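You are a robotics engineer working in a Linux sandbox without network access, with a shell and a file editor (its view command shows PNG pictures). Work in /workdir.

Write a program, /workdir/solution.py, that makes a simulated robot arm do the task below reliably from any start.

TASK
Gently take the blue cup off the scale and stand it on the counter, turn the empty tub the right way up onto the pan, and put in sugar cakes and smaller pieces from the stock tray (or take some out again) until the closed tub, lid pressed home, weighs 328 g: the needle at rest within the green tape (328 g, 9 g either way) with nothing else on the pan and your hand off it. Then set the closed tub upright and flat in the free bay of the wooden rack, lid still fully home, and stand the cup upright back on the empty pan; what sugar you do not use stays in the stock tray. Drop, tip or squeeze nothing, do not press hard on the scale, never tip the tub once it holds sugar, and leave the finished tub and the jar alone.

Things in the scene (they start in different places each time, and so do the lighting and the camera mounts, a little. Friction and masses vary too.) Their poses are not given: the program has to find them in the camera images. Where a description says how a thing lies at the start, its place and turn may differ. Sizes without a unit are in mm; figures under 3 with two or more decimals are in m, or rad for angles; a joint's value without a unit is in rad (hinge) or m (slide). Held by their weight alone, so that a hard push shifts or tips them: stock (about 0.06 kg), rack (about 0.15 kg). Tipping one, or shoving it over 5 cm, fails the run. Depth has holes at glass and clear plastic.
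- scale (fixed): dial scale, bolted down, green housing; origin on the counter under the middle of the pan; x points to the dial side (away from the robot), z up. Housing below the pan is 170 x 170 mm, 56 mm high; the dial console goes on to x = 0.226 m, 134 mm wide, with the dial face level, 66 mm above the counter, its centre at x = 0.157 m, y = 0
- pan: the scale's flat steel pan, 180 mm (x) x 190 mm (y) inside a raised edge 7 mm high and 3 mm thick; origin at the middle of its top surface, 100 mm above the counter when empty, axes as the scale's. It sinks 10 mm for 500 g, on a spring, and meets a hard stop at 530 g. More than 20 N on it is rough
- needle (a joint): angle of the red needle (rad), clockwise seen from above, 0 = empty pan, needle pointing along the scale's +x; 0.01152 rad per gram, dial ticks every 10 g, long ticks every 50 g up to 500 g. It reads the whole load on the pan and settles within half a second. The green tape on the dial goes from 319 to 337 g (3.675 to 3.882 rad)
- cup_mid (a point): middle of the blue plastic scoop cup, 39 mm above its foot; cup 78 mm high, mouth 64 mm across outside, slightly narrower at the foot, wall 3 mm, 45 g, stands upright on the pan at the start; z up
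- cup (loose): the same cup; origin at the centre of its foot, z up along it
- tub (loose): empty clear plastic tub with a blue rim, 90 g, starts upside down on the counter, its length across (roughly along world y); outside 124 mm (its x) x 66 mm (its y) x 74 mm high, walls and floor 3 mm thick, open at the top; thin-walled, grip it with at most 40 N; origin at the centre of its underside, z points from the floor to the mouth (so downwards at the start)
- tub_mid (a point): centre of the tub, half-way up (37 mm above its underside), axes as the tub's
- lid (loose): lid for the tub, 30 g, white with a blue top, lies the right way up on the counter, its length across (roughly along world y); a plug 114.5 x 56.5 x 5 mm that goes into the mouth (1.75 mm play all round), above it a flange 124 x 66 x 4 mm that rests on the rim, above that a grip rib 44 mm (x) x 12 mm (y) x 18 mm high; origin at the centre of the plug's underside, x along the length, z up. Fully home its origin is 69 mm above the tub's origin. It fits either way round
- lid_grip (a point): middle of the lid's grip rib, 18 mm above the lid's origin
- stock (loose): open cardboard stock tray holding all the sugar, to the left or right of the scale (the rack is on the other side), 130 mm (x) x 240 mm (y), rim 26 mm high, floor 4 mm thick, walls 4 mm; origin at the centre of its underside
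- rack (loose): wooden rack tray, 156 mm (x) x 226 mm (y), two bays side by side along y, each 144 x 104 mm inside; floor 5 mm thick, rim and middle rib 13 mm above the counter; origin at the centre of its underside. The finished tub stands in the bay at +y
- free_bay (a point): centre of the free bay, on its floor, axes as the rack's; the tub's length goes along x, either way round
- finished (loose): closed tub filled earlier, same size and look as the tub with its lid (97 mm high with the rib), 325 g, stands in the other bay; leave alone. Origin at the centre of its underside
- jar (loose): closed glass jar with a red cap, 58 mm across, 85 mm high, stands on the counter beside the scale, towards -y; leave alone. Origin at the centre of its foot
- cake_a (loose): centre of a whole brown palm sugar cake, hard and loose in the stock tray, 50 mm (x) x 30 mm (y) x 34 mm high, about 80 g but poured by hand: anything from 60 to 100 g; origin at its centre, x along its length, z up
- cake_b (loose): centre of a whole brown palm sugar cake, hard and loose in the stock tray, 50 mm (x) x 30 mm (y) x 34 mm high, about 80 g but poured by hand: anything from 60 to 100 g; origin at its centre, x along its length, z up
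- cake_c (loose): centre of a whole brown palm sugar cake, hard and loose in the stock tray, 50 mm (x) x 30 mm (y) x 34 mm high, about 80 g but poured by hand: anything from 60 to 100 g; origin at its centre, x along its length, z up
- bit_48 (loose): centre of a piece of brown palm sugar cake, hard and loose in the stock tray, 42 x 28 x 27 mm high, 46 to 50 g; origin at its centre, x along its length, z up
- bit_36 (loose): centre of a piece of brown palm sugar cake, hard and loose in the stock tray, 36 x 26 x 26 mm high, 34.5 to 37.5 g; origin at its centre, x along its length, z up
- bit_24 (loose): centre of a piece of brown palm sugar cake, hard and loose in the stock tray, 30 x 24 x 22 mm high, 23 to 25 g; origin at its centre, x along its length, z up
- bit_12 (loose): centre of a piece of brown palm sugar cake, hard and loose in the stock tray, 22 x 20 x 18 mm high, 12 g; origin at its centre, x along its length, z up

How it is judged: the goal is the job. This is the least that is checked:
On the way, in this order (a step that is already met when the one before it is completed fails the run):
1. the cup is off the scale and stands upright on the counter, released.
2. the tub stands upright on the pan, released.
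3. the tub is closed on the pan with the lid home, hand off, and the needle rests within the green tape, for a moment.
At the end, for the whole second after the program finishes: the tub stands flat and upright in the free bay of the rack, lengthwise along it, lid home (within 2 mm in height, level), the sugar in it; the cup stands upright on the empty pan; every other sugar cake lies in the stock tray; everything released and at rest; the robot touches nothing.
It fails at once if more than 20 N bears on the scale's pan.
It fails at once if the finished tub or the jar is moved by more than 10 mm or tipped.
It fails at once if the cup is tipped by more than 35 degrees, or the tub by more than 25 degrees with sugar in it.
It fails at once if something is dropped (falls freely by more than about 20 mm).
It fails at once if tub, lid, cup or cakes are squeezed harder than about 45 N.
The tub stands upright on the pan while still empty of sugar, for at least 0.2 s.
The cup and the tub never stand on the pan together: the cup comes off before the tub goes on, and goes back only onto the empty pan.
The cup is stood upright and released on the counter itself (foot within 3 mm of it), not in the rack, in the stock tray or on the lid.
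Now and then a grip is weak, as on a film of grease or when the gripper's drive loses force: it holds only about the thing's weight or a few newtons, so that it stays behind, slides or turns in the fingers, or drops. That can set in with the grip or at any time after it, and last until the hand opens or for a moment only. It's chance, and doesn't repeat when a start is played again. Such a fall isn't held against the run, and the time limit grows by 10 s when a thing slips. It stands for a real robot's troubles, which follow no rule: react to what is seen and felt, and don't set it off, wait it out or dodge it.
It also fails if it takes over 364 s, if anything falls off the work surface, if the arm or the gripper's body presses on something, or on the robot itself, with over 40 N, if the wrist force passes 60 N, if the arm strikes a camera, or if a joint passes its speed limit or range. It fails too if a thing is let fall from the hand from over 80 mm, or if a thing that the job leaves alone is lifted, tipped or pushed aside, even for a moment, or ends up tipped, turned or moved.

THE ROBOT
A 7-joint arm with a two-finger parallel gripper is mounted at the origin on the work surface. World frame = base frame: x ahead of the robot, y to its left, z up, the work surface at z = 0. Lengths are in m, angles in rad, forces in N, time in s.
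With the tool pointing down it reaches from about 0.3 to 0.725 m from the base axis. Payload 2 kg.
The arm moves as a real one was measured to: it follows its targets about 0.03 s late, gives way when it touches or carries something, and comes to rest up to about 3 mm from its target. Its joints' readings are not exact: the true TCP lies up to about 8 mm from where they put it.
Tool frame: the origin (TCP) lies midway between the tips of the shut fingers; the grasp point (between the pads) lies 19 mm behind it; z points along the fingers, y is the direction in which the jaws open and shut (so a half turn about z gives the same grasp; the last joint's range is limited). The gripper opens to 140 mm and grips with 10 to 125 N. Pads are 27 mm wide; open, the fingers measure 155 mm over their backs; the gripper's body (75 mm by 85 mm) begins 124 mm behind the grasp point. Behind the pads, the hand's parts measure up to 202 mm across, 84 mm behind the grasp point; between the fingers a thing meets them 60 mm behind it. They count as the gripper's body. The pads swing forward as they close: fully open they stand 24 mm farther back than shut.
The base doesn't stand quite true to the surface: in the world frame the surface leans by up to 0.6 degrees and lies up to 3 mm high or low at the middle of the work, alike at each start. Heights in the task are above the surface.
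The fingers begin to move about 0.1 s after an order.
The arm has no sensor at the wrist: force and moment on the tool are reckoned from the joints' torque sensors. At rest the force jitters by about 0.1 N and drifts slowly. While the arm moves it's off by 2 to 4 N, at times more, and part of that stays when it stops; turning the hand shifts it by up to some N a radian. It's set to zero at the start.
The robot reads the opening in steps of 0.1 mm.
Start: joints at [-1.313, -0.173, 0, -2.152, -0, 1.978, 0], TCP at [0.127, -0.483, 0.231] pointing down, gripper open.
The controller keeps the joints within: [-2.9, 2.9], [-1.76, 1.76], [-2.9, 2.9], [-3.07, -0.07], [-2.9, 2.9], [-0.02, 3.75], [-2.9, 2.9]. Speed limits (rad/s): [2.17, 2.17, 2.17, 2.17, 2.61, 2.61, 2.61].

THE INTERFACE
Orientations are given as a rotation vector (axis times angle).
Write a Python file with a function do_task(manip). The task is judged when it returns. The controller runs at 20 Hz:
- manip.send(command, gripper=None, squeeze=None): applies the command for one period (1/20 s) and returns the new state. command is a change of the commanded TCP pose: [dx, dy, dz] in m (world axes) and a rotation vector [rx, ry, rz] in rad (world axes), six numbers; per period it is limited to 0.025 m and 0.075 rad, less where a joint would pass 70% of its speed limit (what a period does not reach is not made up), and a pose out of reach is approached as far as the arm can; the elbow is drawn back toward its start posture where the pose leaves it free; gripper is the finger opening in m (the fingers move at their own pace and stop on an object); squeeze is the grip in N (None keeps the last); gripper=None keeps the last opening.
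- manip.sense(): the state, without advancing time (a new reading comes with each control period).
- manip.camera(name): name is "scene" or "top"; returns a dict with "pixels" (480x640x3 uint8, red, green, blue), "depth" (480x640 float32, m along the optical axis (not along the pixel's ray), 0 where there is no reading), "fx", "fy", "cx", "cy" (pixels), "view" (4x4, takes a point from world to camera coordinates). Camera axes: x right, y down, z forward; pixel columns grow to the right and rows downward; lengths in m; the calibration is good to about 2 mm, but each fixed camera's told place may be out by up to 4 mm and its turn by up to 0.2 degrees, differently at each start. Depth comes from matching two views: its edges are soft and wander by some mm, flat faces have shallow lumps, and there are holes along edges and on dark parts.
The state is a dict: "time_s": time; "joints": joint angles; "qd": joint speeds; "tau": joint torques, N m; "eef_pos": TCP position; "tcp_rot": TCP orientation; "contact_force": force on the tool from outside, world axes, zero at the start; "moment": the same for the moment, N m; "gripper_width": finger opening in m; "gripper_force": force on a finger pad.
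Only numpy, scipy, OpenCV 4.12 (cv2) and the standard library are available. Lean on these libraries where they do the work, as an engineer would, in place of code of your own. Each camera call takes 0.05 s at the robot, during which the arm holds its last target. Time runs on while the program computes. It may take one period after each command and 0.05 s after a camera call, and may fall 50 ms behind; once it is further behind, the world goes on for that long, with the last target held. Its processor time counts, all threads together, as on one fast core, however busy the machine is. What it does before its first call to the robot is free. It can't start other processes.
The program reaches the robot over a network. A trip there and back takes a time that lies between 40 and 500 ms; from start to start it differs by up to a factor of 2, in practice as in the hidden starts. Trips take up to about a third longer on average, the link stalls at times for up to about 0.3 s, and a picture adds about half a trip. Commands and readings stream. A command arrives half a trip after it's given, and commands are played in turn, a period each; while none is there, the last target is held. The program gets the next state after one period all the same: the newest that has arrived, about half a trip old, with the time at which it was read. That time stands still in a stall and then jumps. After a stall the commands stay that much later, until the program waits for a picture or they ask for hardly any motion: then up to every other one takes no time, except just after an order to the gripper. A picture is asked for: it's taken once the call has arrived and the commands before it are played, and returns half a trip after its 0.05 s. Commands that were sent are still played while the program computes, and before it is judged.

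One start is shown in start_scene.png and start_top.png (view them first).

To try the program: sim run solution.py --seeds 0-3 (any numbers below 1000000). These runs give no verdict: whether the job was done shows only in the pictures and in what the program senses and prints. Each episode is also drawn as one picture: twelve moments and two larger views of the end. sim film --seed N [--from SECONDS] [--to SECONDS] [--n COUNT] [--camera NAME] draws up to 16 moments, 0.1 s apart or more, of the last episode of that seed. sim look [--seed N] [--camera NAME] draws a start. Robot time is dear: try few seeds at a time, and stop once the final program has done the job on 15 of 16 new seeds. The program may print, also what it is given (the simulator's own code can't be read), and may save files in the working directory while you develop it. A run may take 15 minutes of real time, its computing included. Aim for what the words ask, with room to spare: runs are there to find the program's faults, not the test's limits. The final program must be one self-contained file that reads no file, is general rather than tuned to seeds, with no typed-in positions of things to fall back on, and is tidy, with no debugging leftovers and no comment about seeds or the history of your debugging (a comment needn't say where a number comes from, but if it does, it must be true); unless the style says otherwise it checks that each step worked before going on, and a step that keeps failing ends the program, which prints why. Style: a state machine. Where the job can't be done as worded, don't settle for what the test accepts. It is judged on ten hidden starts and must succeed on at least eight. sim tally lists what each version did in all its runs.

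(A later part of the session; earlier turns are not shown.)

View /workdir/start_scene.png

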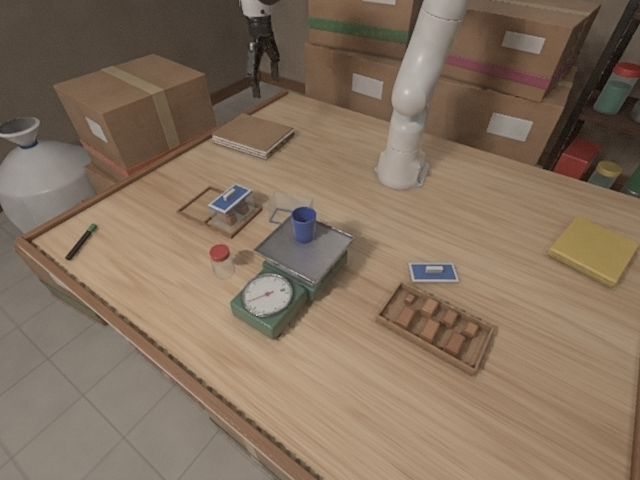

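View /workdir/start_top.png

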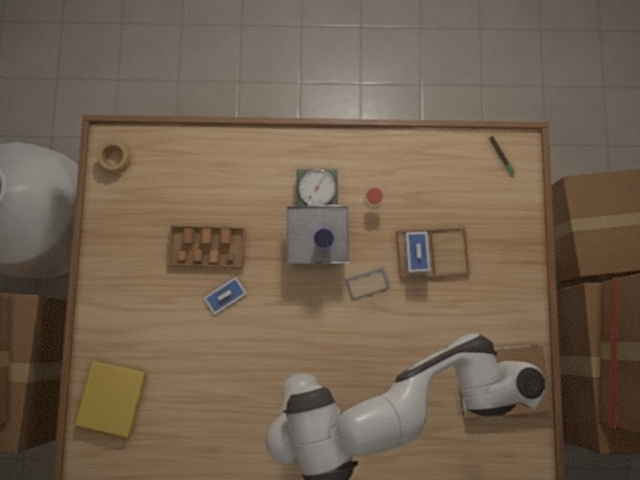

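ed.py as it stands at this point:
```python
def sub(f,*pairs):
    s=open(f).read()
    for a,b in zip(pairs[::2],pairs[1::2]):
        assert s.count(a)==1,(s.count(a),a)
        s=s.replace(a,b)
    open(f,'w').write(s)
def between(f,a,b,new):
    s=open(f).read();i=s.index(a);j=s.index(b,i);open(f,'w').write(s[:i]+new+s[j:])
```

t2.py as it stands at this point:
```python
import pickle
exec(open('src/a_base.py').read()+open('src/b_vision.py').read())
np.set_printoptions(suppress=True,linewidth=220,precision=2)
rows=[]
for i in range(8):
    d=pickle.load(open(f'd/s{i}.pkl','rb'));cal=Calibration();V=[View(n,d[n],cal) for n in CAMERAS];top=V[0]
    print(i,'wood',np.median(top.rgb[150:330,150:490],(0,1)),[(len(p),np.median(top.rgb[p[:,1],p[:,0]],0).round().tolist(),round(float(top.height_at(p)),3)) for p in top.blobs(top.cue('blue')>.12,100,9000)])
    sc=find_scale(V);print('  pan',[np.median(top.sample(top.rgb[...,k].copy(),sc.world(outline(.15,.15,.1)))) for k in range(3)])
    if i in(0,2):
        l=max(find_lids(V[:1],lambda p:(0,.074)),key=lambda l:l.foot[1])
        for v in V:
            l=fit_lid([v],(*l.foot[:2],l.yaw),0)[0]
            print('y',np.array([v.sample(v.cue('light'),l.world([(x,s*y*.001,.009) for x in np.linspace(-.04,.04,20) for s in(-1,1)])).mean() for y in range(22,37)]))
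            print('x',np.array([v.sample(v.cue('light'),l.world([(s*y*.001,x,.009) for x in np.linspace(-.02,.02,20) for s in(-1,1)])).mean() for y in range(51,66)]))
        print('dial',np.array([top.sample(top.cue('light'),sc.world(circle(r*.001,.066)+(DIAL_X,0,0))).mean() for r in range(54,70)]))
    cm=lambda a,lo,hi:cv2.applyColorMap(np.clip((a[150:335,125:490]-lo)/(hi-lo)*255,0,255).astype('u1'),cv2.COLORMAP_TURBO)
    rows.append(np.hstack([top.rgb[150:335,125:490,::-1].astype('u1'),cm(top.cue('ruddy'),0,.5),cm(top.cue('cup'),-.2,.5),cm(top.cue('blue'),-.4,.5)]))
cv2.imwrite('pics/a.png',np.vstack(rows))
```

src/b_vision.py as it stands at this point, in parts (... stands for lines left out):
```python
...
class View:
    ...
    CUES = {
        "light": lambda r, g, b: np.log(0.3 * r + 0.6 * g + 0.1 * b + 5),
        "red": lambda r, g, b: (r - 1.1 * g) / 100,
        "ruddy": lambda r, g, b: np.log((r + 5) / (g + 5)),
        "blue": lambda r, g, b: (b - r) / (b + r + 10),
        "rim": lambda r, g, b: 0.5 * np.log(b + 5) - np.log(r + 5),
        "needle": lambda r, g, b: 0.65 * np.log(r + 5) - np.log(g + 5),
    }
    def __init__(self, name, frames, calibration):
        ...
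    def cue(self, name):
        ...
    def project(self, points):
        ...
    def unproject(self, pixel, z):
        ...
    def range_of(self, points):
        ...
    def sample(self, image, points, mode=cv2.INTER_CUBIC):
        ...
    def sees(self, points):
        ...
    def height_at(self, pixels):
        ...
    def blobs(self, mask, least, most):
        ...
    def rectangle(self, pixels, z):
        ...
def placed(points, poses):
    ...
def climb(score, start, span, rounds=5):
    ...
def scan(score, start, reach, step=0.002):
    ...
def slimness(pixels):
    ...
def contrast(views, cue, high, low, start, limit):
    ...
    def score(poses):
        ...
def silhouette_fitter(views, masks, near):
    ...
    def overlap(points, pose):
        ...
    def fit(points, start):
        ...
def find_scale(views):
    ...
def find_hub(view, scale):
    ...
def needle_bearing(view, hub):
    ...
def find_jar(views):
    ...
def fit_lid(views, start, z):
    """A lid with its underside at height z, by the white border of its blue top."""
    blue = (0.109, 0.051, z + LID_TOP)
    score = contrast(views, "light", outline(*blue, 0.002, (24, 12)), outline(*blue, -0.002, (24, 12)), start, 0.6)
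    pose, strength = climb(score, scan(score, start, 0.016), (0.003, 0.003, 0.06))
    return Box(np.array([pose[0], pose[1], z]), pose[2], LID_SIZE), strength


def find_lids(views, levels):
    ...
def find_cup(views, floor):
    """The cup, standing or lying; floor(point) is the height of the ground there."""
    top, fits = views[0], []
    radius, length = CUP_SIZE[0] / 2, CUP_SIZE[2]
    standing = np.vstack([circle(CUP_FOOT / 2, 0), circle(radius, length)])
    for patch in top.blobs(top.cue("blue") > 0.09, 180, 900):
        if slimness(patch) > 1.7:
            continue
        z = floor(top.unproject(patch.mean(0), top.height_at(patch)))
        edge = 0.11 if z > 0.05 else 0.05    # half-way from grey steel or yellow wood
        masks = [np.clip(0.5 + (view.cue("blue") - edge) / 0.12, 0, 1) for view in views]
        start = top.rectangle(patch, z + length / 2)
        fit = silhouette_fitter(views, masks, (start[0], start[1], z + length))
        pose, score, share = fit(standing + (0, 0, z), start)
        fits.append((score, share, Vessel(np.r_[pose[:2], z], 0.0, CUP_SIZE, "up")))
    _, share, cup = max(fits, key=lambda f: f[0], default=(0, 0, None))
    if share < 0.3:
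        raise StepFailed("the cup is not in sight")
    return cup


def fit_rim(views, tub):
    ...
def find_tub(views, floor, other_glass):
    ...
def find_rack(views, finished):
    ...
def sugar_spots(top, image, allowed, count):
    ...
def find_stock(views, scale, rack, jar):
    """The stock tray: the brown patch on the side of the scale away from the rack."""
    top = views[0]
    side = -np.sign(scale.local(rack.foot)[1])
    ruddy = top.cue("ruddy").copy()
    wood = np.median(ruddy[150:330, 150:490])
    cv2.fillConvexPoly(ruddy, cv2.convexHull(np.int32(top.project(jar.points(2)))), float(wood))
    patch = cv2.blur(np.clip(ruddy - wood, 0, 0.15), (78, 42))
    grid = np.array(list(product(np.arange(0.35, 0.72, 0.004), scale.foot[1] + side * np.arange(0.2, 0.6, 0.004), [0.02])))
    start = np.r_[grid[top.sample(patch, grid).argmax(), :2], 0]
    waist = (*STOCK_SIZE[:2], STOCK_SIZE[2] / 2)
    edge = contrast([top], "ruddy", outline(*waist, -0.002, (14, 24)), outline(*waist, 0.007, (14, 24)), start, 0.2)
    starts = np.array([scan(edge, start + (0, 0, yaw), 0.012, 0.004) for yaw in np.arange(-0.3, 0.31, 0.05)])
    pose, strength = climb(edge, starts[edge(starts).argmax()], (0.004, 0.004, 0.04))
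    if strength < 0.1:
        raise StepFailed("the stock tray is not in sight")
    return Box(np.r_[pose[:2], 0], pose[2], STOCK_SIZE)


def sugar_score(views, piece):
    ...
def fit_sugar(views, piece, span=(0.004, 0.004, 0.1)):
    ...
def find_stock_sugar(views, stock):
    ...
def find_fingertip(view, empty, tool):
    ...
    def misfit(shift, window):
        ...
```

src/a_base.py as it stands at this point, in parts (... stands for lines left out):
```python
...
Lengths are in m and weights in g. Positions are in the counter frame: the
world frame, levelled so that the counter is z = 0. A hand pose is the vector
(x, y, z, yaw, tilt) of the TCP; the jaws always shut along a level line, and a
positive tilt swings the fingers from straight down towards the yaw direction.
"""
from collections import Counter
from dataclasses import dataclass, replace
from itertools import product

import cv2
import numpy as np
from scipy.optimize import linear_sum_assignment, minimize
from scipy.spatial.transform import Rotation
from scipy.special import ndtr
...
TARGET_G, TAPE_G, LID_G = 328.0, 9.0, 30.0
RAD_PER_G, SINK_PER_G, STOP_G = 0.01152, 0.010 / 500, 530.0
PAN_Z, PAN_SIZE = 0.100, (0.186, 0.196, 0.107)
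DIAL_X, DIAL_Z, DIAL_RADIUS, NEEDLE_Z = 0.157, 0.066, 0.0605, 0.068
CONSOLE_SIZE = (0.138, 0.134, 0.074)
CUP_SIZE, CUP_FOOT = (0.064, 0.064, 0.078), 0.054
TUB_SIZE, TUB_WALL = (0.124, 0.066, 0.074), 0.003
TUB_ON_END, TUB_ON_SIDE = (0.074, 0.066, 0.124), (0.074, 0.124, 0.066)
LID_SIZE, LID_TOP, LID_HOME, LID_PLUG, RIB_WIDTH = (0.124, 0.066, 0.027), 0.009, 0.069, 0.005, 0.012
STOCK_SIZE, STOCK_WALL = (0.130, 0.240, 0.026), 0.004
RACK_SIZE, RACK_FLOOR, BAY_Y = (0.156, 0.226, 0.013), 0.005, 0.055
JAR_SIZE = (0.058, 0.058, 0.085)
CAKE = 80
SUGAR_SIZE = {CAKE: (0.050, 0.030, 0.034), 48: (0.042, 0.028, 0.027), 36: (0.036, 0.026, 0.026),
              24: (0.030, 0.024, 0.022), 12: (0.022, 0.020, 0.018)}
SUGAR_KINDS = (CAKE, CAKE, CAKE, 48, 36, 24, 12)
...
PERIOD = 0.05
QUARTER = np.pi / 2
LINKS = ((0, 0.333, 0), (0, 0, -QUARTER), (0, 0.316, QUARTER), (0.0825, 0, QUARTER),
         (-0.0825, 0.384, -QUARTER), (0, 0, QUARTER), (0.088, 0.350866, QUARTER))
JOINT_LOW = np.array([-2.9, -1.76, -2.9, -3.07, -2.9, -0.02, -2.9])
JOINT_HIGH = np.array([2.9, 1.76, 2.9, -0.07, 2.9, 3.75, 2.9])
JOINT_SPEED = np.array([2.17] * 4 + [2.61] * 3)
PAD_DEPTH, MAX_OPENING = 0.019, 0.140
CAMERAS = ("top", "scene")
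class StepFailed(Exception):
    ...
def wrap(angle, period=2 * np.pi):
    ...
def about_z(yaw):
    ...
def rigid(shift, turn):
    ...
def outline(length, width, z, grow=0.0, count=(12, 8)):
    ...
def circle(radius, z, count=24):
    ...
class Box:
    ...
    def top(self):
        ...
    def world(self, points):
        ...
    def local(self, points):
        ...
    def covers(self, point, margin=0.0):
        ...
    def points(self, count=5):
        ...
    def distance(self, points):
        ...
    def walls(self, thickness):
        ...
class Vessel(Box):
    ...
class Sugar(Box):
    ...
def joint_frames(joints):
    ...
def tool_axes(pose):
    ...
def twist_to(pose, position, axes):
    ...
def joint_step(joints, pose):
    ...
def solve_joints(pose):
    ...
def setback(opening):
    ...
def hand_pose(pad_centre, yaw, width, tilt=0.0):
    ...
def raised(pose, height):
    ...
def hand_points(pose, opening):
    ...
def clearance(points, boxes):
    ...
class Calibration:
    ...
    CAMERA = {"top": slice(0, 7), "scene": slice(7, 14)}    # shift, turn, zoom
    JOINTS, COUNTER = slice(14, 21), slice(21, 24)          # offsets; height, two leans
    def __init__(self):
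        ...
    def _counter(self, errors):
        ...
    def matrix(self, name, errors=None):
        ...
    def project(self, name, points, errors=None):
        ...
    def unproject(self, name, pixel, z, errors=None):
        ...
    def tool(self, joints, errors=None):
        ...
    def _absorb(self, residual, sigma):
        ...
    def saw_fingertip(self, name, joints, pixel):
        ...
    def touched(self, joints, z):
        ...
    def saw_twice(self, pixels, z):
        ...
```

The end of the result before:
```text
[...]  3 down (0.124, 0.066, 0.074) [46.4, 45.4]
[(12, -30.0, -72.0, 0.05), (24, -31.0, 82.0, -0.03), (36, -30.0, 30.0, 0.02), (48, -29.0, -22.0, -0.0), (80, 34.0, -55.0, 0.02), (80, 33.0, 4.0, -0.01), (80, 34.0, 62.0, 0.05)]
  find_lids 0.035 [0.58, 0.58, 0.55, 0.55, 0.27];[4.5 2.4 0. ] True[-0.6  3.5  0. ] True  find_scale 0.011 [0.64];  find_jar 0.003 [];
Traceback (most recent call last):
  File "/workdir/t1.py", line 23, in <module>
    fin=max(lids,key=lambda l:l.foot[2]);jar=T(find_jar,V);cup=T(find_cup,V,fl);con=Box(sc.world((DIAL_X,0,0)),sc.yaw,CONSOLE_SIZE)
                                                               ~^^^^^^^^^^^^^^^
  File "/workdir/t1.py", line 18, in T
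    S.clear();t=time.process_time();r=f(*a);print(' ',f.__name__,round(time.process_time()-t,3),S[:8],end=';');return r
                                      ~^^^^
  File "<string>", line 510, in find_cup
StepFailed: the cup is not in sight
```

```bash
cd /workdir; python3 - <<'E'
from ed import *
f='src/b_vision.py'
sub(f,'''        edge = 0.11 if z > 0.05 else 0.05    # half-way from grey steel or yellow wood
        masks = [np.clip(0.5 + (view.cue("blue") - edge) / 0.12, 0, 1) for view in views]
        start = top.rectangle(patch, z + length / 2)
''','''        start, masks = top.rectangle(patch, z + length / 2), []
        for view in views:
            blue = view.cue("blue")
            inside, around = (np.median(view.sample(blue, placed(ring, start)))
                              for ring in (circle(0.02, z + 0.02), circle(0.045, z)))
            masks.append(np.clip((blue - around) / max(inside - around, 0.1) * 2 - 0.5, 0, 1))
''','scan(score, start, 0.016)','scan(score, start, 0.006)',
'outline(*waist, -0.002, (14, 24)), outline(*waist, 0.007, (14, 24)), start, 0.2)','outline(*waist, -0.003, (14, 24)), outline(*waist, 0.008, (14, 24)), start, 0.1)')
E
cat > src/c_arm.py <<'E'
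# --------------------------------------------------------------------- arm

def ease(u):
    """Minimum-jerk progress; its peak rate is 1.875 and its peak acceleration 5.8."""
    u = np.clip(u, 0, 1)
    return u ** 3 * (10 - 15 * u + 6 * u * u)


def swing(start, end, u):
    """Hand poses part of the way from start to end, going round the base."""
    u = np.asarray(u)
    poses = start + np.outer(u, end - start)
    a, b = complex(*start[:2]), complex(*end[:2])
    flat = (abs(a) + u * (abs(b) - abs(a))) * np.exp(1j * (np.angle(a) + u * (np.angle(b) - np.angle(a))))
    poses[:, 0], poses[:, 1] = flat.real, flat.imag
    return poses


class Arm:
    """Smooth, guarded motion of the hand in the counter frame."""

    SPEED, ACCELERATION, TURN_RATE = 0.45, 1.0, 1.3

    def __init__(self, manip, calibration):
        self.manip, self.calibration = manip, calibration
        self.state = manip.sense()
        axes = Rotation.from_rotvec(self.state["tcp_rot"]).as_matrix()
        self.goal = np.r_[self.state["eef_pos"], np.arctan2(axes[1, 0], axes[0, 0]), 0]
        self.lag = 0.5       # from giving a command to reading its effect
        self.held = None     # width of the thing in the hand

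    @property
    def time(self):
        return self.manip.sense()["time_s"]

    @property
    def opening(self):
        return self.state["gripper_width"]

    @property
    def lift_force(self):
        return self.state["contact_force"][2]

    def tool(self):
        return self.calibration.tool(self.state["joints"])

    def error(self):
        tool = self.tool()
        return twist_to(self.goal, tool[:3, 3], tool[:3, :3])

    def tick(self, pose=None, trim=0.0, **grip):
        pose = self.goal if pose is None else pose
        self.state = self.manip.send(twist_to(pose, self.goal[:3], tool_axes(self.goal)) + trim, **grip)
        self.goal = pose

    def wait(self, seconds):
        for _ in range(round(seconds / PERIOD)):
            self.tick()

    def rest(self):
        """Hold until the readings show that everything ordered has been carried out."""
        start = since = self.time
        last = np.r_[self.state["eef_pos"], self.opening]
        while self.time < start + 3 and (self.time < start + self.lag or self.time < since + 0.12):
            self.tick()
            now = np.r_[self.state["eef_pos"], self.opening]
            if np.abs(now - last).max() > 0.00025:
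                last, since = now, self.time

    def settle(self, tolerance=0.0006, tries=2):
        """Come to rest and trim away what separates the true hand from its goal."""
        self.rest()
        for _ in range(tries):
            error = self.error()
            size = max(np.linalg.norm(error[:3]), 0.08 * np.linalg.norm(error[3:]))
            if size < tolerance:
                return
            for share in np.diff(ease(np.linspace(0, 1, 4 + int(size / 0.0015)))):
                self.tick(trim=share * error)
            self.rest()

    def _duration(self, start, end, joints, speed):
        """The time a leg needs, and the joint angles at its end."""
        distance, turn = np.linalg.norm((end - start)[:3]), np.linalg.norm((end - start)[3:])
        seconds = max(1.875 * distance / speed, np.sqrt(5.8 * distance / self.ACCELERATION),
                      1.875 * turn / self.TURN_RATE, np.sqrt(1.5 * turn), PERIOD)
        count = 2 + int(20 * distance + 6 * turn)
        for pose in swing(start, end, ease(np.arange(1, count + 1) / count)):
            step = joint_step(joints, pose)
            joints = joints + step
            seconds = max(seconds, count * np.max(np.abs(step) / (0.5 * JOINT_SPEED)))
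        return seconds, joints

    def follow(self, *legs):
        """Move through legs of (pose, top speed), rounding the corners between them."""
        start, plan, clock, before = self.goal, [], 0.0, 0.0
        joints = self.state["joints"]
        for _ in range(2):
            joints = joints + joint_step(joints, start)
        for end, speed in legs:
            if np.abs(end - start).max() > 1e-6:
                seconds, joints = self._duration(start, end, joints, speed)
                clock -= 0.35 * min(before, seconds)
                plan.append((start, end, clock, seconds))
                start, clock, before = end, clock + seconds, seconds
        times = np.arange(1, np.ceil(clock / PERIOD) + 1) * PERIOD
        path = np.tile(self.goal, (len(times), 1))
        for start, end, begin, seconds in plan:
            path += swing(start, end, ease((times - begin) / seconds)) - start
        for pose in path:
            self.tick(pose)

    def move(self, pose, speed=0.06):
        self.follow((pose, speed))

    def descend(self, z, speed, limit, stop=lambda: False):
        """Go straight down to z. True if a rise of `limit` N, or stop(), ended it early."""
        top, free = self.goal[2], self.lift_force
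        while self.goal[2] > z + 1e-6:
            ramp = np.sqrt(0.4 * (min(top - self.goal[2], self.goal[2] - z) + 0.0002))
            step = min(min(speed, ramp) * PERIOD, self.goal[2] - z)
            self.tick(raised(self.goal, -step), trim=self.error() * (0.05, 0.05, 0, 0, 0, 0))
            if self.lift_force > free + limit or stop():
                # The commands under way have gone too far; come back to where it was felt.
                self.tick(raised(self.goal, np.clip(-self.error()[2] - 0.0004, 0, 0.02)))
                return True
            if top - self.goal[2] < 0.004:
                free += 0.2 * max(0, self.lift_force - free)
        return False

    def circle(self, radius):
        """Spiral out to a radius and back, at the same height."""
        centre = self.goal
        for u in np.linspace(0, 1, 70):
            offset = radius * np.sin(np.pi * u) * np.exp(8j * np.pi * u)
            self.tick(centre + (offset.real, offset.imag, 0, 0.025 * np.sin(6 * np.pi * u), 0))

    def set_opening(self, opening):
        self.tick(gripper=opening)

    def _run_fingers(self, opening, **squeeze):
        count = 1 + int(abs(opening - self.opening) / 0.003)
        for value in np.linspace(self.opening, opening, count + 1)[1:]:
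            self.tick(gripper=value, **squeeze)
        self.wait(0.1)
        self.rest()

    def grip(self, width, squeeze):
        """Shut gently on a thing. True if it has about the expected width."""
        self._run_fingers(max(0, width - 0.012), squeeze=squeeze)
        self.held = self.opening
        return abs(self.opening - width) < 0.0045

    def release(self, opening):
        self.held = None
        self._run_fingers(min(opening, MAX_OPENING))

    def check_grip(self):
        if self.held is not None and self.opening < self.held - 0.006:
            self.held = None
            raise StepFailed("it slipped out of the fingers")


E
cat > src/d_job.py <<'E'
# ----------------------------------------------------------- state machine

@dataclass
class Carry:
    """One way of taking a thing from where it is to where it should be."""
    pick: np.ndarray
    put: np.ndarray
    result: Box
    cost: float = 0.0


@dataclass
class Grip:
    width: float
    squeeze: float
    spare_in: float     # opening beyond the width when coming in
    spare_out: float    # the same when letting go
    slack: float        # how far the thing could slide down and still be held


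def half_turns(yaw):
    """The hand yaws that give the same grasp, each with the sign it gives to a tilt."""
    return [(wrap(yaw) + k * np.pi, (-1) ** k) for k in (0, 1, -1)]


class Job:
    """The task as a state machine. Each state does a step, checks it and returns the next."""

    TRIES = 4
    SLOT = 0.0225    # the two cakes stand this far either side of the middle of the tub

    def __init__(self, manip):
        self.manip = manip
        self.calibration = Calibration()
        self.arm = Arm(manip, self.calibration)
        self.views = self.first_views = None
        self.scale = self.console = self.jar = self.finished = self.rack = self.stock = None
        self.cup = self.tub = self.lid = None
        self.sugar = []
        self.hubs, self.zeros = {}, {}
        self.load, self.lid_grams, self.open_load = 0.0, LID_G, 0.0

    def run(self):
        state, failures = self.survey, Counter()
        while state is not None:
            name = state.__name__
            print(f"{self.arm.time:5.1f} s  {name}")
            try:
                state = state()
            except StepFailed as why:
                failures[name] += 1
                print(f"{self.arm.time:5.1f} s  {name} failed: {why}")
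                if failures[name] >= self.TRIES:
                    print(f"Giving up: {name} failed {self.TRIES} times, last because {why}.")
                    return
        print("Done.")

    # ---- what is where

    @property
    def pan_z(self):
        return PAN_Z - self.load * SINK_PER_G

    def on_pan(self, thing):
        return self.scale.covers(thing.foot) and thing.foot[2] > 0.05

    def floor(self, point):
        """Height of the ground for a thing seen at a point."""
        if self.scale.covers(point):
            return self.pan_z
        for tray, z in ((self.rack, RACK_FLOOR), (self.stock, STOCK_WALL)):
            if tray is not None and tray.covers(point):
                return z
        return 0.0

    def contents(self):
        return [piece for piece in self.sugar if self.tub.covers(piece.foot)]

    def obstacles(self, *ignored):
        things = [self.scale, self.console, self.jar, self.finished, self.cup, self.lid, *self.sugar,
                  *self.stock.walls(STOCK_WALL), *self.rack.walls(0.006)]
        if self.tub not in ignored:
            things += self.tub.walls(TUB_WALL) if self.tub.mouth == "up" else [self.tub]
        return [thing for thing in things if thing not in ignored]

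    def free_spots(self, near, room, *ignored):
        """Places on the bare counter in front of the base: roomy ones first, then near ones."""
        grid = np.array(list(product(np.arange(0.28, 0.47, 0.02), np.arange(-0.40, 0.41, 0.02), [0.0])))
        grid = grid[np.linalg.norm(grid, axis=1) > 0.335]
        solid = self.obstacles(*ignored) + [box for box in (self.stock, self.rack, self.tub) if box not in ignored]
        free = np.min([box.distance(grid) for box in solid], axis=0)
        cost = np.linalg.norm(grid[:, :2] - near[:2], axis=1) + 20 * np.maximum(room - free, 0)
        return grid[np.argsort(cost)]

    # ---- looking

    def shoot(self, name, count=1):
        return View(name, [self.manip.camera(name) for _ in range(count)], self.calibration)

    def look(self, *things, count=1):
        """Draw the arm back until it hides none of the things, and take new pictures."""
        here, top = self.arm.goal, self.views[0]
        targets = top.project(np.vstack([thing.points(3) for thing in things]))
        bearing, options = np.arctan2(here[1], here[0]), []
        for turn in sorted(np.arange(-1.4, 1.41, 0.1), key=lambda angle: abs(angle - bearing)):
            way = np.array([np.cos(turn), np.sin(turn)])
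            links = top.project([(*(way * r), z) for r, z in ((0.32, 0.25), (0.32, 0.62), (0.2, 0.68), (0.05, 0.68))])
            gap = np.linalg.norm(targets[:, None] - links, axis=2).min()
            options.append((min(gap, 50), np.r_[0.32 * way, 0.22, np.clip(here[3], turn - 1.6, turn + 1.6), 0]))
        self.travel(max(options, key=lambda option: option[0])[1])
        self.views = [self.shoot(name, count) for name in CAMERAS]

    def grams(self, view, least=-8.0):
        angle = self.zeros[view.name] - needle_bearing(view, self.hubs[view.name])
        return least + (angle - least * RAD_PER_G) % (2 * np.pi) / RAD_PER_G

    def read_scale(self):
        readings = [self.grams(view) for view in self.views]
        if np.ptp(readings) > 8:
            raise StepFailed("the needle is not at rest")
        self.load = float(np.mean(readings))

    def pressed(self):
        """How far the hand is pushing the pan down, read off the needle."""
        return (self.grams(self.shoot("scene"), max(-8, self.load - 60)) - self.load) * SINK_PER_G

    def locate_fixtures(self, views):
        self.scale = find_scale(views)
        self.console = Box(self.scale.world((DIAL_X, 0, 0)), self.scale.yaw, CONSOLE_SIZE)
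        self.jar = find_jar(views)
        lids = sorted(find_lids(views, lambda _: (0, RACK_FLOOR + LID_HOME)), key=lambda lid: lid.top)
        if len(lids) < 2 or lids[0].top == lids[-1].top:
            raise StepFailed("the lid and the finished tub are not both in sight")
        self.lid = lids[0]
        self.finished = Box(lids[-1].foot * (1, 1, 0), lids[-1].yaw, (*TUB_SIZE[:2], lids[-1].top))
        self.rack = find_rack(views, self.finished)
        self.stock = find_stock(views, self.scale, self.rack, self.jar)
        self.cup = find_cup(views, self.floor)
        self.locate_tub(views)
        return lids

    def locate_tub(self, views):
        self.tub = find_tub(views, self.floor, (self.console, self.jar, self.finished))

    # ---- moving things

    def travel(self, pose, hang=0.012, ignored=(), gently=0.0):
        """Go up (the first part gently), across above everything on the way, and down."""
        here = self.arm.goal
        track = swing(here, pose, np.linspace(0, 1, 25))[:, :3] * (1, 1, 0)
        reach = 0.09 + 0.06 * max(abs(here[4]), abs(pose[4]))
        cruise = hang + 0.025 + max([0] + [box.top for box in self.obstacles(*ignored)
                                           if box.distance(track).min() < reach])
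        if np.abs(here - pose).max() > 0.002:
            self.arm.follow((raised(here, gently), 0.1), (raised(here, max(gently, cruise - here[2])), 0.3),
                            (raised(pose, max(0, cruise - pose[2])), Arm.SPEED), (pose, 0.3))

    def choose(self, thing, carries, grip):
        """The cheapest carry that is in reach and leaves room for the hand at both ends."""
        others = self.obstacles(thing, *(self.contents() + [self.lid] * self.tub.covers(self.lid.foot)
                                         if thing is self.tub else ()))
        known = {}

        def strain(pose, opening):
            key = (*pose.round(4), opening)
            if key not in known:
                near = abs(pose[3] - np.arctan2(pose[1], pose[0])) < 2.6
                room = clearance(hand_points(pose, opening), others) if near else -1
                joints = solve_joints(pose) if room > 0.0005 else None
                known[key] = np.inf if joints is None else (
                    300 * max(0, 0.015 - room) + 0.1 * joints[6] ** 2 + 2 * max(0, joints[5] - 2.6)
                    + 3 * max(0, -2.6 - joints[3]))
            return known[key]

        best, least = None, np.inf
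        for carry in sorted(carries, key=lambda c: c.cost):
            cost = carry.cost + 0.3 * abs(carry.put[3] - carry.pick[3])
            if cost < least:
                cost += strain(carry.pick, grip.width + grip.spare_in)
            if cost < least:
                cost += strain(carry.put, grip.width + grip.spare_out)
            if cost < least:
                best, least = carry, cost
        if best is None:
            raise StepFailed("the hand cannot get at it")
        return best

    @staticmethod
    def carries(thing, result, width, hold, tilt=0.0, roll=0.0, cost=0.0):
        """The ways to carry a thing by the point `hold` (from its centre), rolling it about the jaws."""
        turned = Rotation.from_euler("y", -roll).apply(hold)
        start = thing.world(np.add(hold, (0, 0, thing.size[2] / 2)))
        end = result.world(turned + (0, 0, result.size[2] / 2))
        return [Carry(hand_pose(start, yaw, width, sign * tilt),
                      hand_pose(end, yaw + wrap(result.yaw - thing.yaw), width, sign * (tilt + roll)), result, cost)
                for yaw, sign in half_turns(thing.yaw)]

    def brink(self, thing):
        """The height down to which the way to a thing is open."""
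        inside = isinstance(thing, Sugar) and self.tub.covers(thing.foot, 0.03)
        return max(thing.top, self.tub.top if inside else STOCK_SIZE[2])

    def pick_up(self, thing, pose, grip):
        arm, opening = self.arm, min(grip.width + grip.spare_in, MAX_OPENING)
        above = raised(pose, self.brink(thing) + 0.01 - pose[2])
        arm.set_opening(opening)
        self.travel(above)
        arm.settle(0.001)
        if arm.descend(pose[2], 0.04, 6):
            arm.move(above)
            raise StepFailed("the fingers met something on the way down")
        arm.settle(tries=1)
        if not arm.grip(grip.width, grip.squeeze):
            found = arm.opening
            arm.release(opening)
            arm.move(above)
            raise StepFailed(f"the fingers shut to {found * 1000:.0f} mm, not {grip.width * 1000:.0f} mm")

    def feel_pan(self, z):
        """Step down until the needle shows contact; returns how far above z it began.

        No step is much longer than the pan's spring can still give way.
        """
        arm, pressed = self.arm, 0.0
        give = (STOP_G - self.load) * SINK_PER_G
        while arm.goal[2] > z - 0.006:
            step = min(give - max(pressed, 0), max(arm.goal[2] - z + 0.001, 0.0012))
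            arm.move(raised(arm.goal, -step), 0.04)
            if arm.goal[2] < z:
                arm.wait(0.15)
            pressed = self.pressed()
            arm.check_grip()
            if pressed > (0.0003 if arm.goal[2] < z else 0.002):
                return arm.goal[2] + pressed - z
        raise StepFailed("the pan was not felt")

    def enter_tub(self, hang):
        """Bring a held piece just inside the rim, shifting it if the needle says it caught."""
        arm, above = self.arm, self.arm.goal
        across = np.r_[about_z(self.tub.yaw)[:, 1], 0, 0]
        for shift in (0, 0.0035, -0.0035, 0.007, -0.007):
            arm.move(above + shift * across)
            for below in (-0.003, 0.004):
                arm.move(raised(arm.goal, self.tub.top + hang - below - arm.goal[2]), 0.05)
                if self.pressed() > 0.0012:
                    break
            else:
                return
            arm.move(above + shift * across)
        raise StepFailed("the piece does not go into the tub")

    def set_down(self, thing, result, pose, grip, gently):
        """Take the held thing to `result`, lower it until it is borne, and let go."""
        arm = self.arm
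        hang = pose[2] - result.foot[2]
        into_tub = isinstance(thing, Sugar) and self.tub.covers(result.foot)
        above = raised(pose, self.tub.top + 0.012 - result.foot[2] if into_tub else grip.slack + 0.004)
        rolls = abs(pose[4] - arm.goal[4]) > 0.1
        self.travel(above, 0.085 if rolls else hang, [thing], gently)
        arm.settle(0.0004 if thing is self.lid else 0.0008, 3)
        arm.check_grip()
        if into_tub:
            self.enter_tub(hang)
            arm.descend(pose[2] + grip.slack, 0.04, 6)
        if not self.on_pan(result):
            if not arm.descend(pose[2] + 0.003, 0.025, 6):
                arm.descend(pose[2] - 0.0008, 0.008, 5)
        elif self.feel_pan(pose[2]) > 0.002 and thing is self.lid:
            arm.circle(0.0035)    # the plug is on the rim: rub it in
            self.feel_pan(pose[2])
        arm.check_grip()
        arm.release(arm.opening + grip.spare_out)
        arm.move(raised(arm.goal, self.brink(result) + 0.008 - arm.goal[2]), 0.1)

    def carry(self, thing, carries, grip):
        """Move a thing in the best of some ways; if that fails with it in hand, put it back."""
        plan = self.choose(thing, carries, grip)
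        self.pick_up(thing, plan.pick, grip)
        try:
            self.set_down(thing, plan.result, plan.put, grip, self.brink(thing) - thing.top + 0.025)
        except StepFailed:
            if self.arm.held is not None:
                self.set_down(thing, thing, plan.pick, grip, 0.05)
            raise
        return plan.result

    # ---- calibrating

    def sight_fingertip(self, pose, names):
        self.travel(np.array(pose, float))
        self.arm.wait(0.25)
        views = [self.shoot(name) for name in names]
        self.arm.tick()
        joints, seen = self.arm.state["joints"], []
        for view in views:
            pixel = find_fingertip(view, self.first_views[CAMERAS.index(view.name)], self.arm.tool())
            if pixel is not None and self.calibration.saw_fingertip(view.name, joints, pixel):
                seen.append(view.name)
        return seen

    def touch_counter(self, near, doubt):
        arm = self.arm
        spot = self.free_spots(np.array(near), 0.06)[0]
        self.travel(np.r_[spot[:2], doubt + 0.008, arm.goal[3], 0])
        arm.settle(0.002, 1)
        arm.move(raised(arm.goal, -0.008))
        if not arm.descend(-doubt - 0.004, 0.007, 8, lambda: arm.state["gripper_force"] > 0.3):
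            raise StepFailed("the counter was not felt")
        self.calibration.touched(arm.state["joints"], 0.0)

    def touch_pan(self):
        arm = self.arm
        spot = max(self.scale.world(circle(0.055, self.pan_z, 8)), key=lambda p: np.linalg.norm(p - self.cup.foot))
        away = spot - self.cup.foot
        pose = np.r_[spot, wrap(np.arctan2(away[1], away[0]), np.pi), 0]
        seen = self.sight_fingertip(raised(pose, 0.11), ["scene"])
        arm.move(raised(pose, 0.012), 0.2)
        arm.settle(0.001, 1)
        arm.move(raised(pose, 0.006))
        self.feel_pan(pose[2] - 0.001)
        arm.wait(0.3)
        sunk = self.pressed()
        self.calibration.touched(arm.state["joints"], self.pan_z - sunk)
        return seen

    def aim_at_dial(self):
        """Find the needle's hub and zero in each camera."""
        for view in self.first_views:
            self.hubs[view.name], self.zeros[view.name] = find_hub(view, self.scale), self.scale.yaw

    # ---- states

    def survey(self):
        """Find the things roughly, enough to move among them."""
        start, count = self.arm.time, 3
        self.views = self.first_views = [self.shoot(name, count) for name in CAMERAS]
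        self.arm.lag = np.clip((self.arm.time - start) / (2 * count), 0.2, 0.8)
        self.locate_fixtures(self.views[:1])
        return self.calibrate

    def calibrate(self):
        """Tie hand, cameras and counter together by showing the fingertips and touching down."""
        self.arm.tick(gripper=0.0, squeeze=15)
        seen = self.sight_fingertip((0.38, -0.24, 0.15, -1.3, 0.7), CAMERAS)
        self.touch_counter((0.42, -0.33), 0.012)
        seen += self.sight_fingertip((0.55, -0.35, 0.14, -0.3, 0), ["scene"])
        seen += self.sight_fingertip((0.66, -0.3, 0.15, -1.2, 0.7), CAMERAS)
        self.scale = find_scale(self.views)
        self.aim_at_dial()
        self.read_scale()
        seen += self.touch_pan()
        seen += self.sight_fingertip((0.55, 0.36, 0.14, 0.5, 0), ["scene"])
        self.touch_counter((0.42, 0.35), 0.007)
        seen += self.sight_fingertip((0.38, 0.3, 0.15, 1.3, 0.7), CAMERAS)
        self.touch_counter((0.3, 0.05), 0.004)
        if seen.count("top") < 1 or seen.count("scene") < 4:
            raise StepFailed("the fingertips were not seen often enough")
        for lid in self.locate_fixtures(self.views):
            fits = [fit_lid([view], (*lid.foot[:2], lid.yaw), lid.foot[2])[0] for view in self.views]
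            if all(view.sees(lid.points()).all() for view in self.views):
                self.calibration.saw_twice([view.project(fit.world((0, 0, LID_TOP)))
                                            for view, fit in zip(self.views, fits)], lid.foot[2] + LID_TOP)
        self.locate_fixtures(self.views)
        self.aim_at_dial()
        self.sugar = find_stock_sugar(self.views, self.stock)
        return self.cup_off

    def move_cup(self, spots):
        cup, grip = self.cup, Grip(CUP_SIZE[0], 20, 0.026, 0.02, 0.02)
        ways = [way for rank, spot in enumerate(spots) for yaw in np.arange(-2, 2) * np.pi / 4
                for way in self.carries(replace(cup, yaw=yaw), Vessel(spot, yaw, CUP_SIZE), grip.width,
                                        (0, 0, 0.014), cost=0.1 * rank)]
        self.cup = self.carry(cup, ways, grip)

    def cup_off(self):
        """Stand the cup on the counter, and take the needle's zero from the empty pan."""
        if self.on_pan(self.cup):
            self.move_cup(self.free_spots(np.array([0.35, -0.5 * self.tub.foot[1]]), 0.095)[:3])
        self.look(self.scale, self.cup, self.tub)
        self.cup = find_cup(self.views, self.floor)
        self.read_scale()
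        if self.cup.foot[2] > 0 or abs(self.load) > 6:
            raise StepFailed("the cup does not stand on the counter")
        return self.turn_tub

    def turn_tub(self):
        """Give the tub a quarter turn about the jaws; the last one sets it on the pan."""
        tub, ways = self.tub, []
        grip = Grip(tub.size[1], 25, 0.024, 0.02, 0.014)
        pan = self.scale.world((-0.01, 0, self.pan_z))
        on_pan = [Vessel(pan, self.scale.yaw + side * QUARTER, TUB_SIZE) for side in (-1, 1)]
        leans = [(-np.pi / 4 + more, 4 * abs(more)) for more in (0, -0.17, 0.17)]
        spots = self.free_spots(np.array([0.42, np.clip(tub.foot[1], -0.25, 0.25)]), 0.11, tub)[:12:3]
        sites = [(spot, np.arctan2(spot[1], spot[0]) + side * QUARTER, 0.2 * rank)
                 for rank, spot in enumerate(spots) for side in (-1, 1)]
        either_way, high = [tub, replace(tub, yaw=tub.yaw + np.pi)], (0, 0, tub.size[2] / 2 - 0.012)
        if tub.mouth == "up":
            for result in on_pan:
                ways += self.carries(tub, result, grip.width, high)
        elif tub.mouth == "side":
            for result, (tilt, cost) in product(on_pan, leans):
                ways += self.carries(tub, result, grip.width, (0.013, 0, 0.004), tilt, QUARTER, cost)
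        else:
            for start, (spot, yaw, rank), (tilt, cost) in product(either_way, sites, leans):
                ways += self.carries(start, Vessel(spot, yaw, TUB_ON_END, "side"), grip.width,
                                     (0.004, 0, 0.013), tilt, QUARTER, cost + rank)
        if tub.mouth != "up":    # with no room to lean the hand, first move the tub into the open
            for spot, yaw, rank in sites:
                ways += self.carries(tub, replace(tub, foot=spot, yaw=yaw), grip.width, high, cost=5 + rank)
        self.tub = self.carry(tub, ways, grip)
        self.look(self.scale, self.tub)
        self.read_scale()
        self.locate_tub(self.views)
        return self.weigh if self.tub.mouth == "up" and self.on_pan(self.tub) else self.turn_tub

    def follow_tub(self):
        """Find the tub on the pan again, and move what is in it along with it."""
        old, inside = self.tub, self.contents()
        self.tub, strength = fit_rim(self.views, replace(old, foot=np.r_[old.foot[:2], self.pan_z]))
        for piece in inside:
            piece.foot, piece.yaw = self.tub.world(old.local(piece.foot)), piece.yaw + self.tub.yaw - old.yaw
        if strength < 0.08:
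            raise StepFailed("the tub is not where it was")

    def move_sugar(self, piece, places):
        grip = Grip(piece.size[1], 15, 0.016, 0.006, 0.012)
        hold = (0, 0, PAD_DEPTH + max(0.005, piece.size[2] - 0.021) - piece.size[2] / 2)
        ways = [way for rank, (foot, yaw) in enumerate(places) for flip in (0, np.pi)
                for way in self.carries(piece, replace(piece, foot=foot, yaw=yaw + flip), grip.width, hold, cost=rank)]
        result = self.carry(piece, ways, grip)
        piece.foot, piece.yaw = result.foot, result.yaw
        before = self.load
        self.look(self.scale, self.stock)
        self.read_scale()
        self.follow_tub()
        piece.grams = abs(self.load - before)

    def weigh(self):
        inside = self.contents()
        cakes, bits = ([p for p in inside if (p.kind == CAKE) == whole] for whole in (True, False))
        print(f"         the scale reads {self.load:.1f} g")
        if len(cakes) < 2:
            piece = min((p for p in self.sugar if p.kind == CAKE and p not in inside),
                        key=lambda p: np.linalg.norm(p.foot - self.tub.foot))
            slots = [self.tub.world((side * self.SLOT, 0, TUB_WALL)) for side in (-1, 1)]
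            self.move_sugar(piece, [(slot, self.tub.yaw + QUARTER) for slot in slots
                                    if not any(cake.covers(slot) for cake in cakes)])
            return self.weigh
        need = TARGET_G - self.lid_grams - self.load + sum(bit.grams for bit in bits)
        small = [p for p in self.sugar if p.kind != CAKE]
        wanted = min((set(group) for n in range(3) for group in combinations(small, n)),
                     key=lambda group: max(3, abs(need - sum(p.grams for p in group))) + len(group ^ set(bits)))
        if wanted - set(bits):
            bare = sorted((c for c in cakes if not any(c.covers(bit.foot) for bit in bits)), key=lambda c: c.grams)
            self.move_sugar(max(wanted - set(bits), key=lambda p: p.grams),
                            [(np.r_[cake.foot[:2], cake.top], cake.yaw) for cake in bare])
            return self.weigh
        self.open_load = self.load
        return self.lid_on

    def move_lid(self, places):
        grip = Grip(RIB_WIDTH, 20, 0.02, 0.012, 0.005)
        hold = (0, 0, PAD_DEPTH + LID_TOP + 0.003 - LID_SIZE[2] / 2)
        ways = [way for rank, (foot, yaw) in enumerate(places) for flip in (0, np.pi)
                for way in self.carries(self.lid, Box(foot, yaw + flip, LID_SIZE), grip.width, hold, cost=0.1 * rank)]
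        self.lid = self.carry(self.lid, ways, grip)

    def lid_on(self):
        self.move_lid([(self.tub.world((0, 0, LID_HOME)), self.tub.yaw)])
        return self.press_lid

    def press_lid(self):
        arm = self.arm
        self.load = self.open_load + self.lid_grams
        rib = self.pan_z + LID_HOME + LID_SIZE[2]
        arm.set_opening(0.0)
        arm.settle(0.001, 1)
        self.feel_pan(rib - 0.0015)
        arm.wait(0.3)
        proud = self.pressed() + arm.tool()[2, 3] - rib
        print(f"         the lid stands {proud * 1000:.1f} mm above home")
        if abs(proud) > 0.0013:
            raise StepFailed("the lid is not home")
        self.look(self.scale, self.rack, count=2)
        self.read_scale()
        print(f"         the closed tub weighs {self.load:.1f} g")
        self.lid = fit_lid(self.views, (*self.tub.foot[:2], self.tub.yaw), self.pan_z + LID_HOME)[0]
        self.tub = replace(self.tub, foot=self.lid.foot - (0, 0, LID_HOME), yaw=self.lid.yaw)
        return self.store_tub

    def store_tub(self):
        grip = Grip(TUB_SIZE[1], 30, 0.024, 0.012, 0.02)
        balance = sum(p.grams * self.tub.local(p.foot)[0] for p in self.contents()) / TARGET_G
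        bay = self.rack.world((0, -BAY_Y, RACK_FLOOR))
        ways = [way for flip in (0, np.pi) for way in
                self.carries(self.tub, Vessel(bay, self.rack.yaw + flip, TUB_SIZE), grip.width, (balance, 0, 0.02))]
        self.tub = self.carry(self.tub, ways, grip)
        self.lid = Box(self.tub.world((0, 0, LID_HOME)), self.tub.yaw, LID_SIZE)
        self.sugar = [p for p in self.sugar if not self.on_pan(p)]
        self.look(self.scale, self.rack, self.cup)
        self.read_scale()
        self.cup = find_cup(self.views, self.floor)
        return self.cup_back

    def cup_back(self):
        self.move_cup([self.scale.world((-0.01, 0, self.pan_z))])
        self.look(self.scale)
        self.read_scale()


def do_task(manip):
    Job(manip).run()
E
sed -i 's/from itertools import product/from itertools import combinations, product/' src/a_base.py
cat > src/z_rec.py <<'E'


# ======== development recorder (not part of the solution)
import pickle, os, traceback, copy
np.set_printoptions(suppress=True,linewidth=200,precision=1)
class Rec:
    def __init__(s,m): s.m=m; s.log=[]; s.fr=[]; s.job=None; s.g=(.14,0)
    def sense(s): return s.m.sense()
    def send(s,c,gripper=None,squeeze=None):
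        st=s.m.send(c,gripper=gripper,squeeze=squeeze); s.g=(s.g[0] if gripper is None else gripper,squeeze or s.g[1])
        s.log.append((st,s.job.arm.goal,s.g,s.job.arm.held)); return st
    def camera(s,n):
        f=s.m.camera(n); s.fr.append((s.m.sense()['time_s'],n,f)); return f
def spy(cls,name,fmt):
    f=getattr(cls,name)
    def g(self,*a,**k):
        r=f(self,*a,**k); t=fmt(self,r,*a)
        if t: print('      .',name,t)
        return r
    g.__name__=name; setattr(cls,name,g)
_ab=Calibration._absorb; INN=[]
def ab(self,res,sig):
    v=np.atleast_1d(res(self.errors)); r=_ab(self,res,sig); INN.append((res,sig,r,v)); return r
Calibration._absorb=ab
spy(Job,'calibrate',lambda s,r:' '.join(f"{'' if ok else 'REJ'}{np.atleast_1d(f(s.calibration.errors))*(1 if g>.1 else 1e3)}" for f,g,ok,v in INN)+f"\n        {s.calibration.errors[14:]*1e3} "+str([(p.kind,*(s.stock.local(p.foot)[:2]*1e3).round().astype(int).tolist()) for p in sorted(s.sugar,key=lambda p:(p.kind,p.foot[1]))]))
spy(Job,'feel_pan',lambda s,r,z:f'{r*1e3:.1f}')
spy(Job,'read_scale',lambda s,r:str(np.array([s.grams(v) for v in s.views])))
spy(Arm,'grip',lambda s,r,*a:f"t={s.time:.1f} w={s.opening*1e3:.1f} f={s.state['gripper_force']:.1f} err={s.error()[:3]*1e3}")
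def track(name,attr):
    f=getattr(Job,name)
    def g(s,*a,**k):
        o=getattr(s,attr); r=f(s,*a,**k); n=getattr(s,attr)
        if o is not None: print('      .',name,n.foot*1e3,'moved',(n.foot-o.foot)*1e3,round(float(wrap(n.yaw-o.yaw,np.pi)),3),getattr(n,'mouth',''))
        return r
    setattr(Job,name,g)
for n,a in(('locate_tub','tub'),('follow_tub','tub'),('locate_cup','cup'),('locate_lid','lid')):
    if hasattr(Job,n): track(n,a)
def do_task(manip):
    r=Rec(manip); j=r.job=Job(r)
    try: j.run()
    except Exception: print(traceback.format_exc())
    d='d/r%d'%int(abs(r.fr[0][2]['view'][0,3])*1e7); os.makedirs(d,exist_ok=True); print(d)
    pickle.dump((r.log,j.calibration.errors,[(t,n) for t,n,f in r.fr]),open(d+'/log.pkl','wb'))
    for i,(t,n,f) in enumerate(r.fr): pickle.dump(f,open(f'{d}/{i}.pkl','wb'))
E
cat > mk.sh <<'E'
cat src/[a-d]_*.py > solution.py; cat solution.py src/z_rec.py > dev.py
E
sh mk.sh; time sim run dev.py --seeds 0,1
```

```text
seed 0: ran (153.66 s, 1.19 s of it while the program computed)
  peaks (forces smoothed over 0.04 s; joint_speed as a share of its limit): {'wrist_N': 12.17, 'joint_speed': 0.55}
  printed:
      0.0 s  survey
      2.4 s  calibrate
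          . read_scale [45.1 45.1]
          . feel_pan 0.8
          . locate_tub [ 409.7 -103.4    0. ] moved [-3.6 -2.7  0. ] -0.001 down
          . locate_tub [ 409.  -103.7    0. ] moved [-0.6 -0.3  0. ] -0.004 down
          . calibrate [ 0.  -0.1] [0.1 0. ] [0.2] [-0.1  0. ] [0.1 0.1] [0. 0.] [ 0.1 -0. ] [0.1] [ 0.1 -0. ] [0.1] [-0.1  0.1] [-0.3] [ 0.3 -0.2] [-0.2 -0.4]
            [-1.7  4.3 -0.2 -5.7 -5.8 -1.5  0.  -3.1  0.2 -7.9] [(12, -39, -73), (24, -43, 84), (36, -41, 32), (48, -39, -20), (80, 22, -52), (80, 22, 8), (80, 24, 70)]
     48.7 s  cup_off
          . grip t=57.1 w=61.4 f=20.2 err=[ 0.1 -0.2  0.4]
          . read_scale [-0.3 -1.5]
     67.5 s  turn_tub
          . grip t=76.1 w=65.6 f=25.4 err=[ 0.  -0.2 -0.6]
          . read_scale [-1.1 -1.4]
          . locate_tub [ 380.2 -140.6    0. ] moved [ 0.2 -0.6  0. ] -0.006 side
     91.5 s  turn_tub
          . grip t=100.0 w=65.7 f=24.0 err=[-0.2  0.6 -0.2]
          . feel_pan -0.2
          . read_scale [91.7 89.8]
    113.5 s  turn_tub failed: the tub is not in sight
    113.5 s  turn_tub
          . grip t=120.8 w=65.1 f=27.4 err=[-0.3  0.1  0.1]
          . feel_pan 18.3
          . read_scale [91.2 89.9]
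    127.5 s  turn_tub failed: the tub is not in sight
    127.5 s  turn_tub
          . grip t=132.9 w=65.2 f=27.4 err=[-0.1 -0.3 -0.1]
          . feel_pan 18.3
          . read_scale [90.8 89.8]
    139.7 s  turn_tub failed: the tub is not in sight
    139.7 s  turn_tub
          . grip t=145.0 w=65.2 f=27.4 err=[-0.2 -0.3 -0.1]
          . feel_pan 18.3
          . read_scale [90.9 89.6]
    152.1 s  turn_tub failed: the tub is not in sight
    Giving up: turn_tub failed 4 times, last because the tub is not in sight.
    d/r101157
seed 1: ran (157.91 s, 0.92 s of it while the program computed)
  peaks (forces smoothed over 0.04 s; joint_speed as a share of its limit): {'wrist_N': 11.02, 'joint_speed': 0.55}
  printed:
      0.0 s  survey
      2.9 s  calibrate
          . read_scale [45.8 45.8]
          . feel_pan 0.4
          . locate_tub [368.8 205.2   0. ] moved [ 6.1 -7.6  0. ] -0.01 down
          . locate_tub [369.1 205.3   0. ] moved [0.3 0.  0. ] 0.007 down
          . calibrate [ 0.3 -0.1] [0.1 0.2] [0.] [-0.  0.] [-0.   0.2] [-0.1 -0. ] [-0.  0.] [0.1] [0.1 0.1] [0.1] [0.1 0.2] [0.  0.2] [0.1] [-0.6 -0.3] [-0.8 -1. ]
            [-1.5  6.9 -0.3 -3.3 -4.1 -3.1  0.  -3.7 -0.1 -8.3] [(12, -34, -76), (24, -41, 80), (36, -39, 29), (48, -34, -23), (80, 29, -54), (80, 27, 6), (80, 27, 66)]
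     47.7 s  cup_off
          . grip t=56.9 w=61.4 f=20.1 err=[-0.2 -0.1  0.2]
          . read_scale [ 0.6 -0.7]
     67.3 s  turn_tub
          . grip t=77.3 w=65.7 f=25.5 err=[-0.  -0.  -0.7]
          . read_scale [ 0.5 -0.7]
          . locate_tub [341.2 259.3   0. ] moved [ 1.2 -0.7  0. ] 0.007 side
     90.2 s  turn_tub
          . grip t=99.1 w=65.7 f=25.6 err=[ 0.1 -0.   0. ]
          . feel_pan -2.4
    113.5 s  turn_tub failed: the needle is not at rest
    113.5 s  turn_tub
          . grip t=120.7 w=65.1 f=27.5 err=[-0.2 -0.1  0.1]
          . feel_pan 1.9
    128.8 s  turn_tub failed: the needle is not at rest
    128.8 s  turn_tub
          . grip t=135.8 w=65.1 f=27.4 err=[-0.1 -0.2  0.2]
          . feel_pan 1.7
          . read_scale [91.9 91.3]
    144.0 s  turn_tub failed: the tub is not in sight
    144.0 s  turn_tub
          . grip t=149.5 w=65.1 f=27.4 err=[ 0.2 -0.2  0. ]
          . feel_pan 18.3
    156.3 s  turn_tub failed: the needle is not at rest
    Giving up: turn_tub failed 4 times, last because the needle is not at rest.
    d/r102077
seed 0 drawn, picture: /workdir/pics/film_14_0.png
seed 1 drawn, picture: /workdir/pics/film_14_1.png
2 run

real	2m51.095s
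user	0m0.035s
sys	0m0.012s
```

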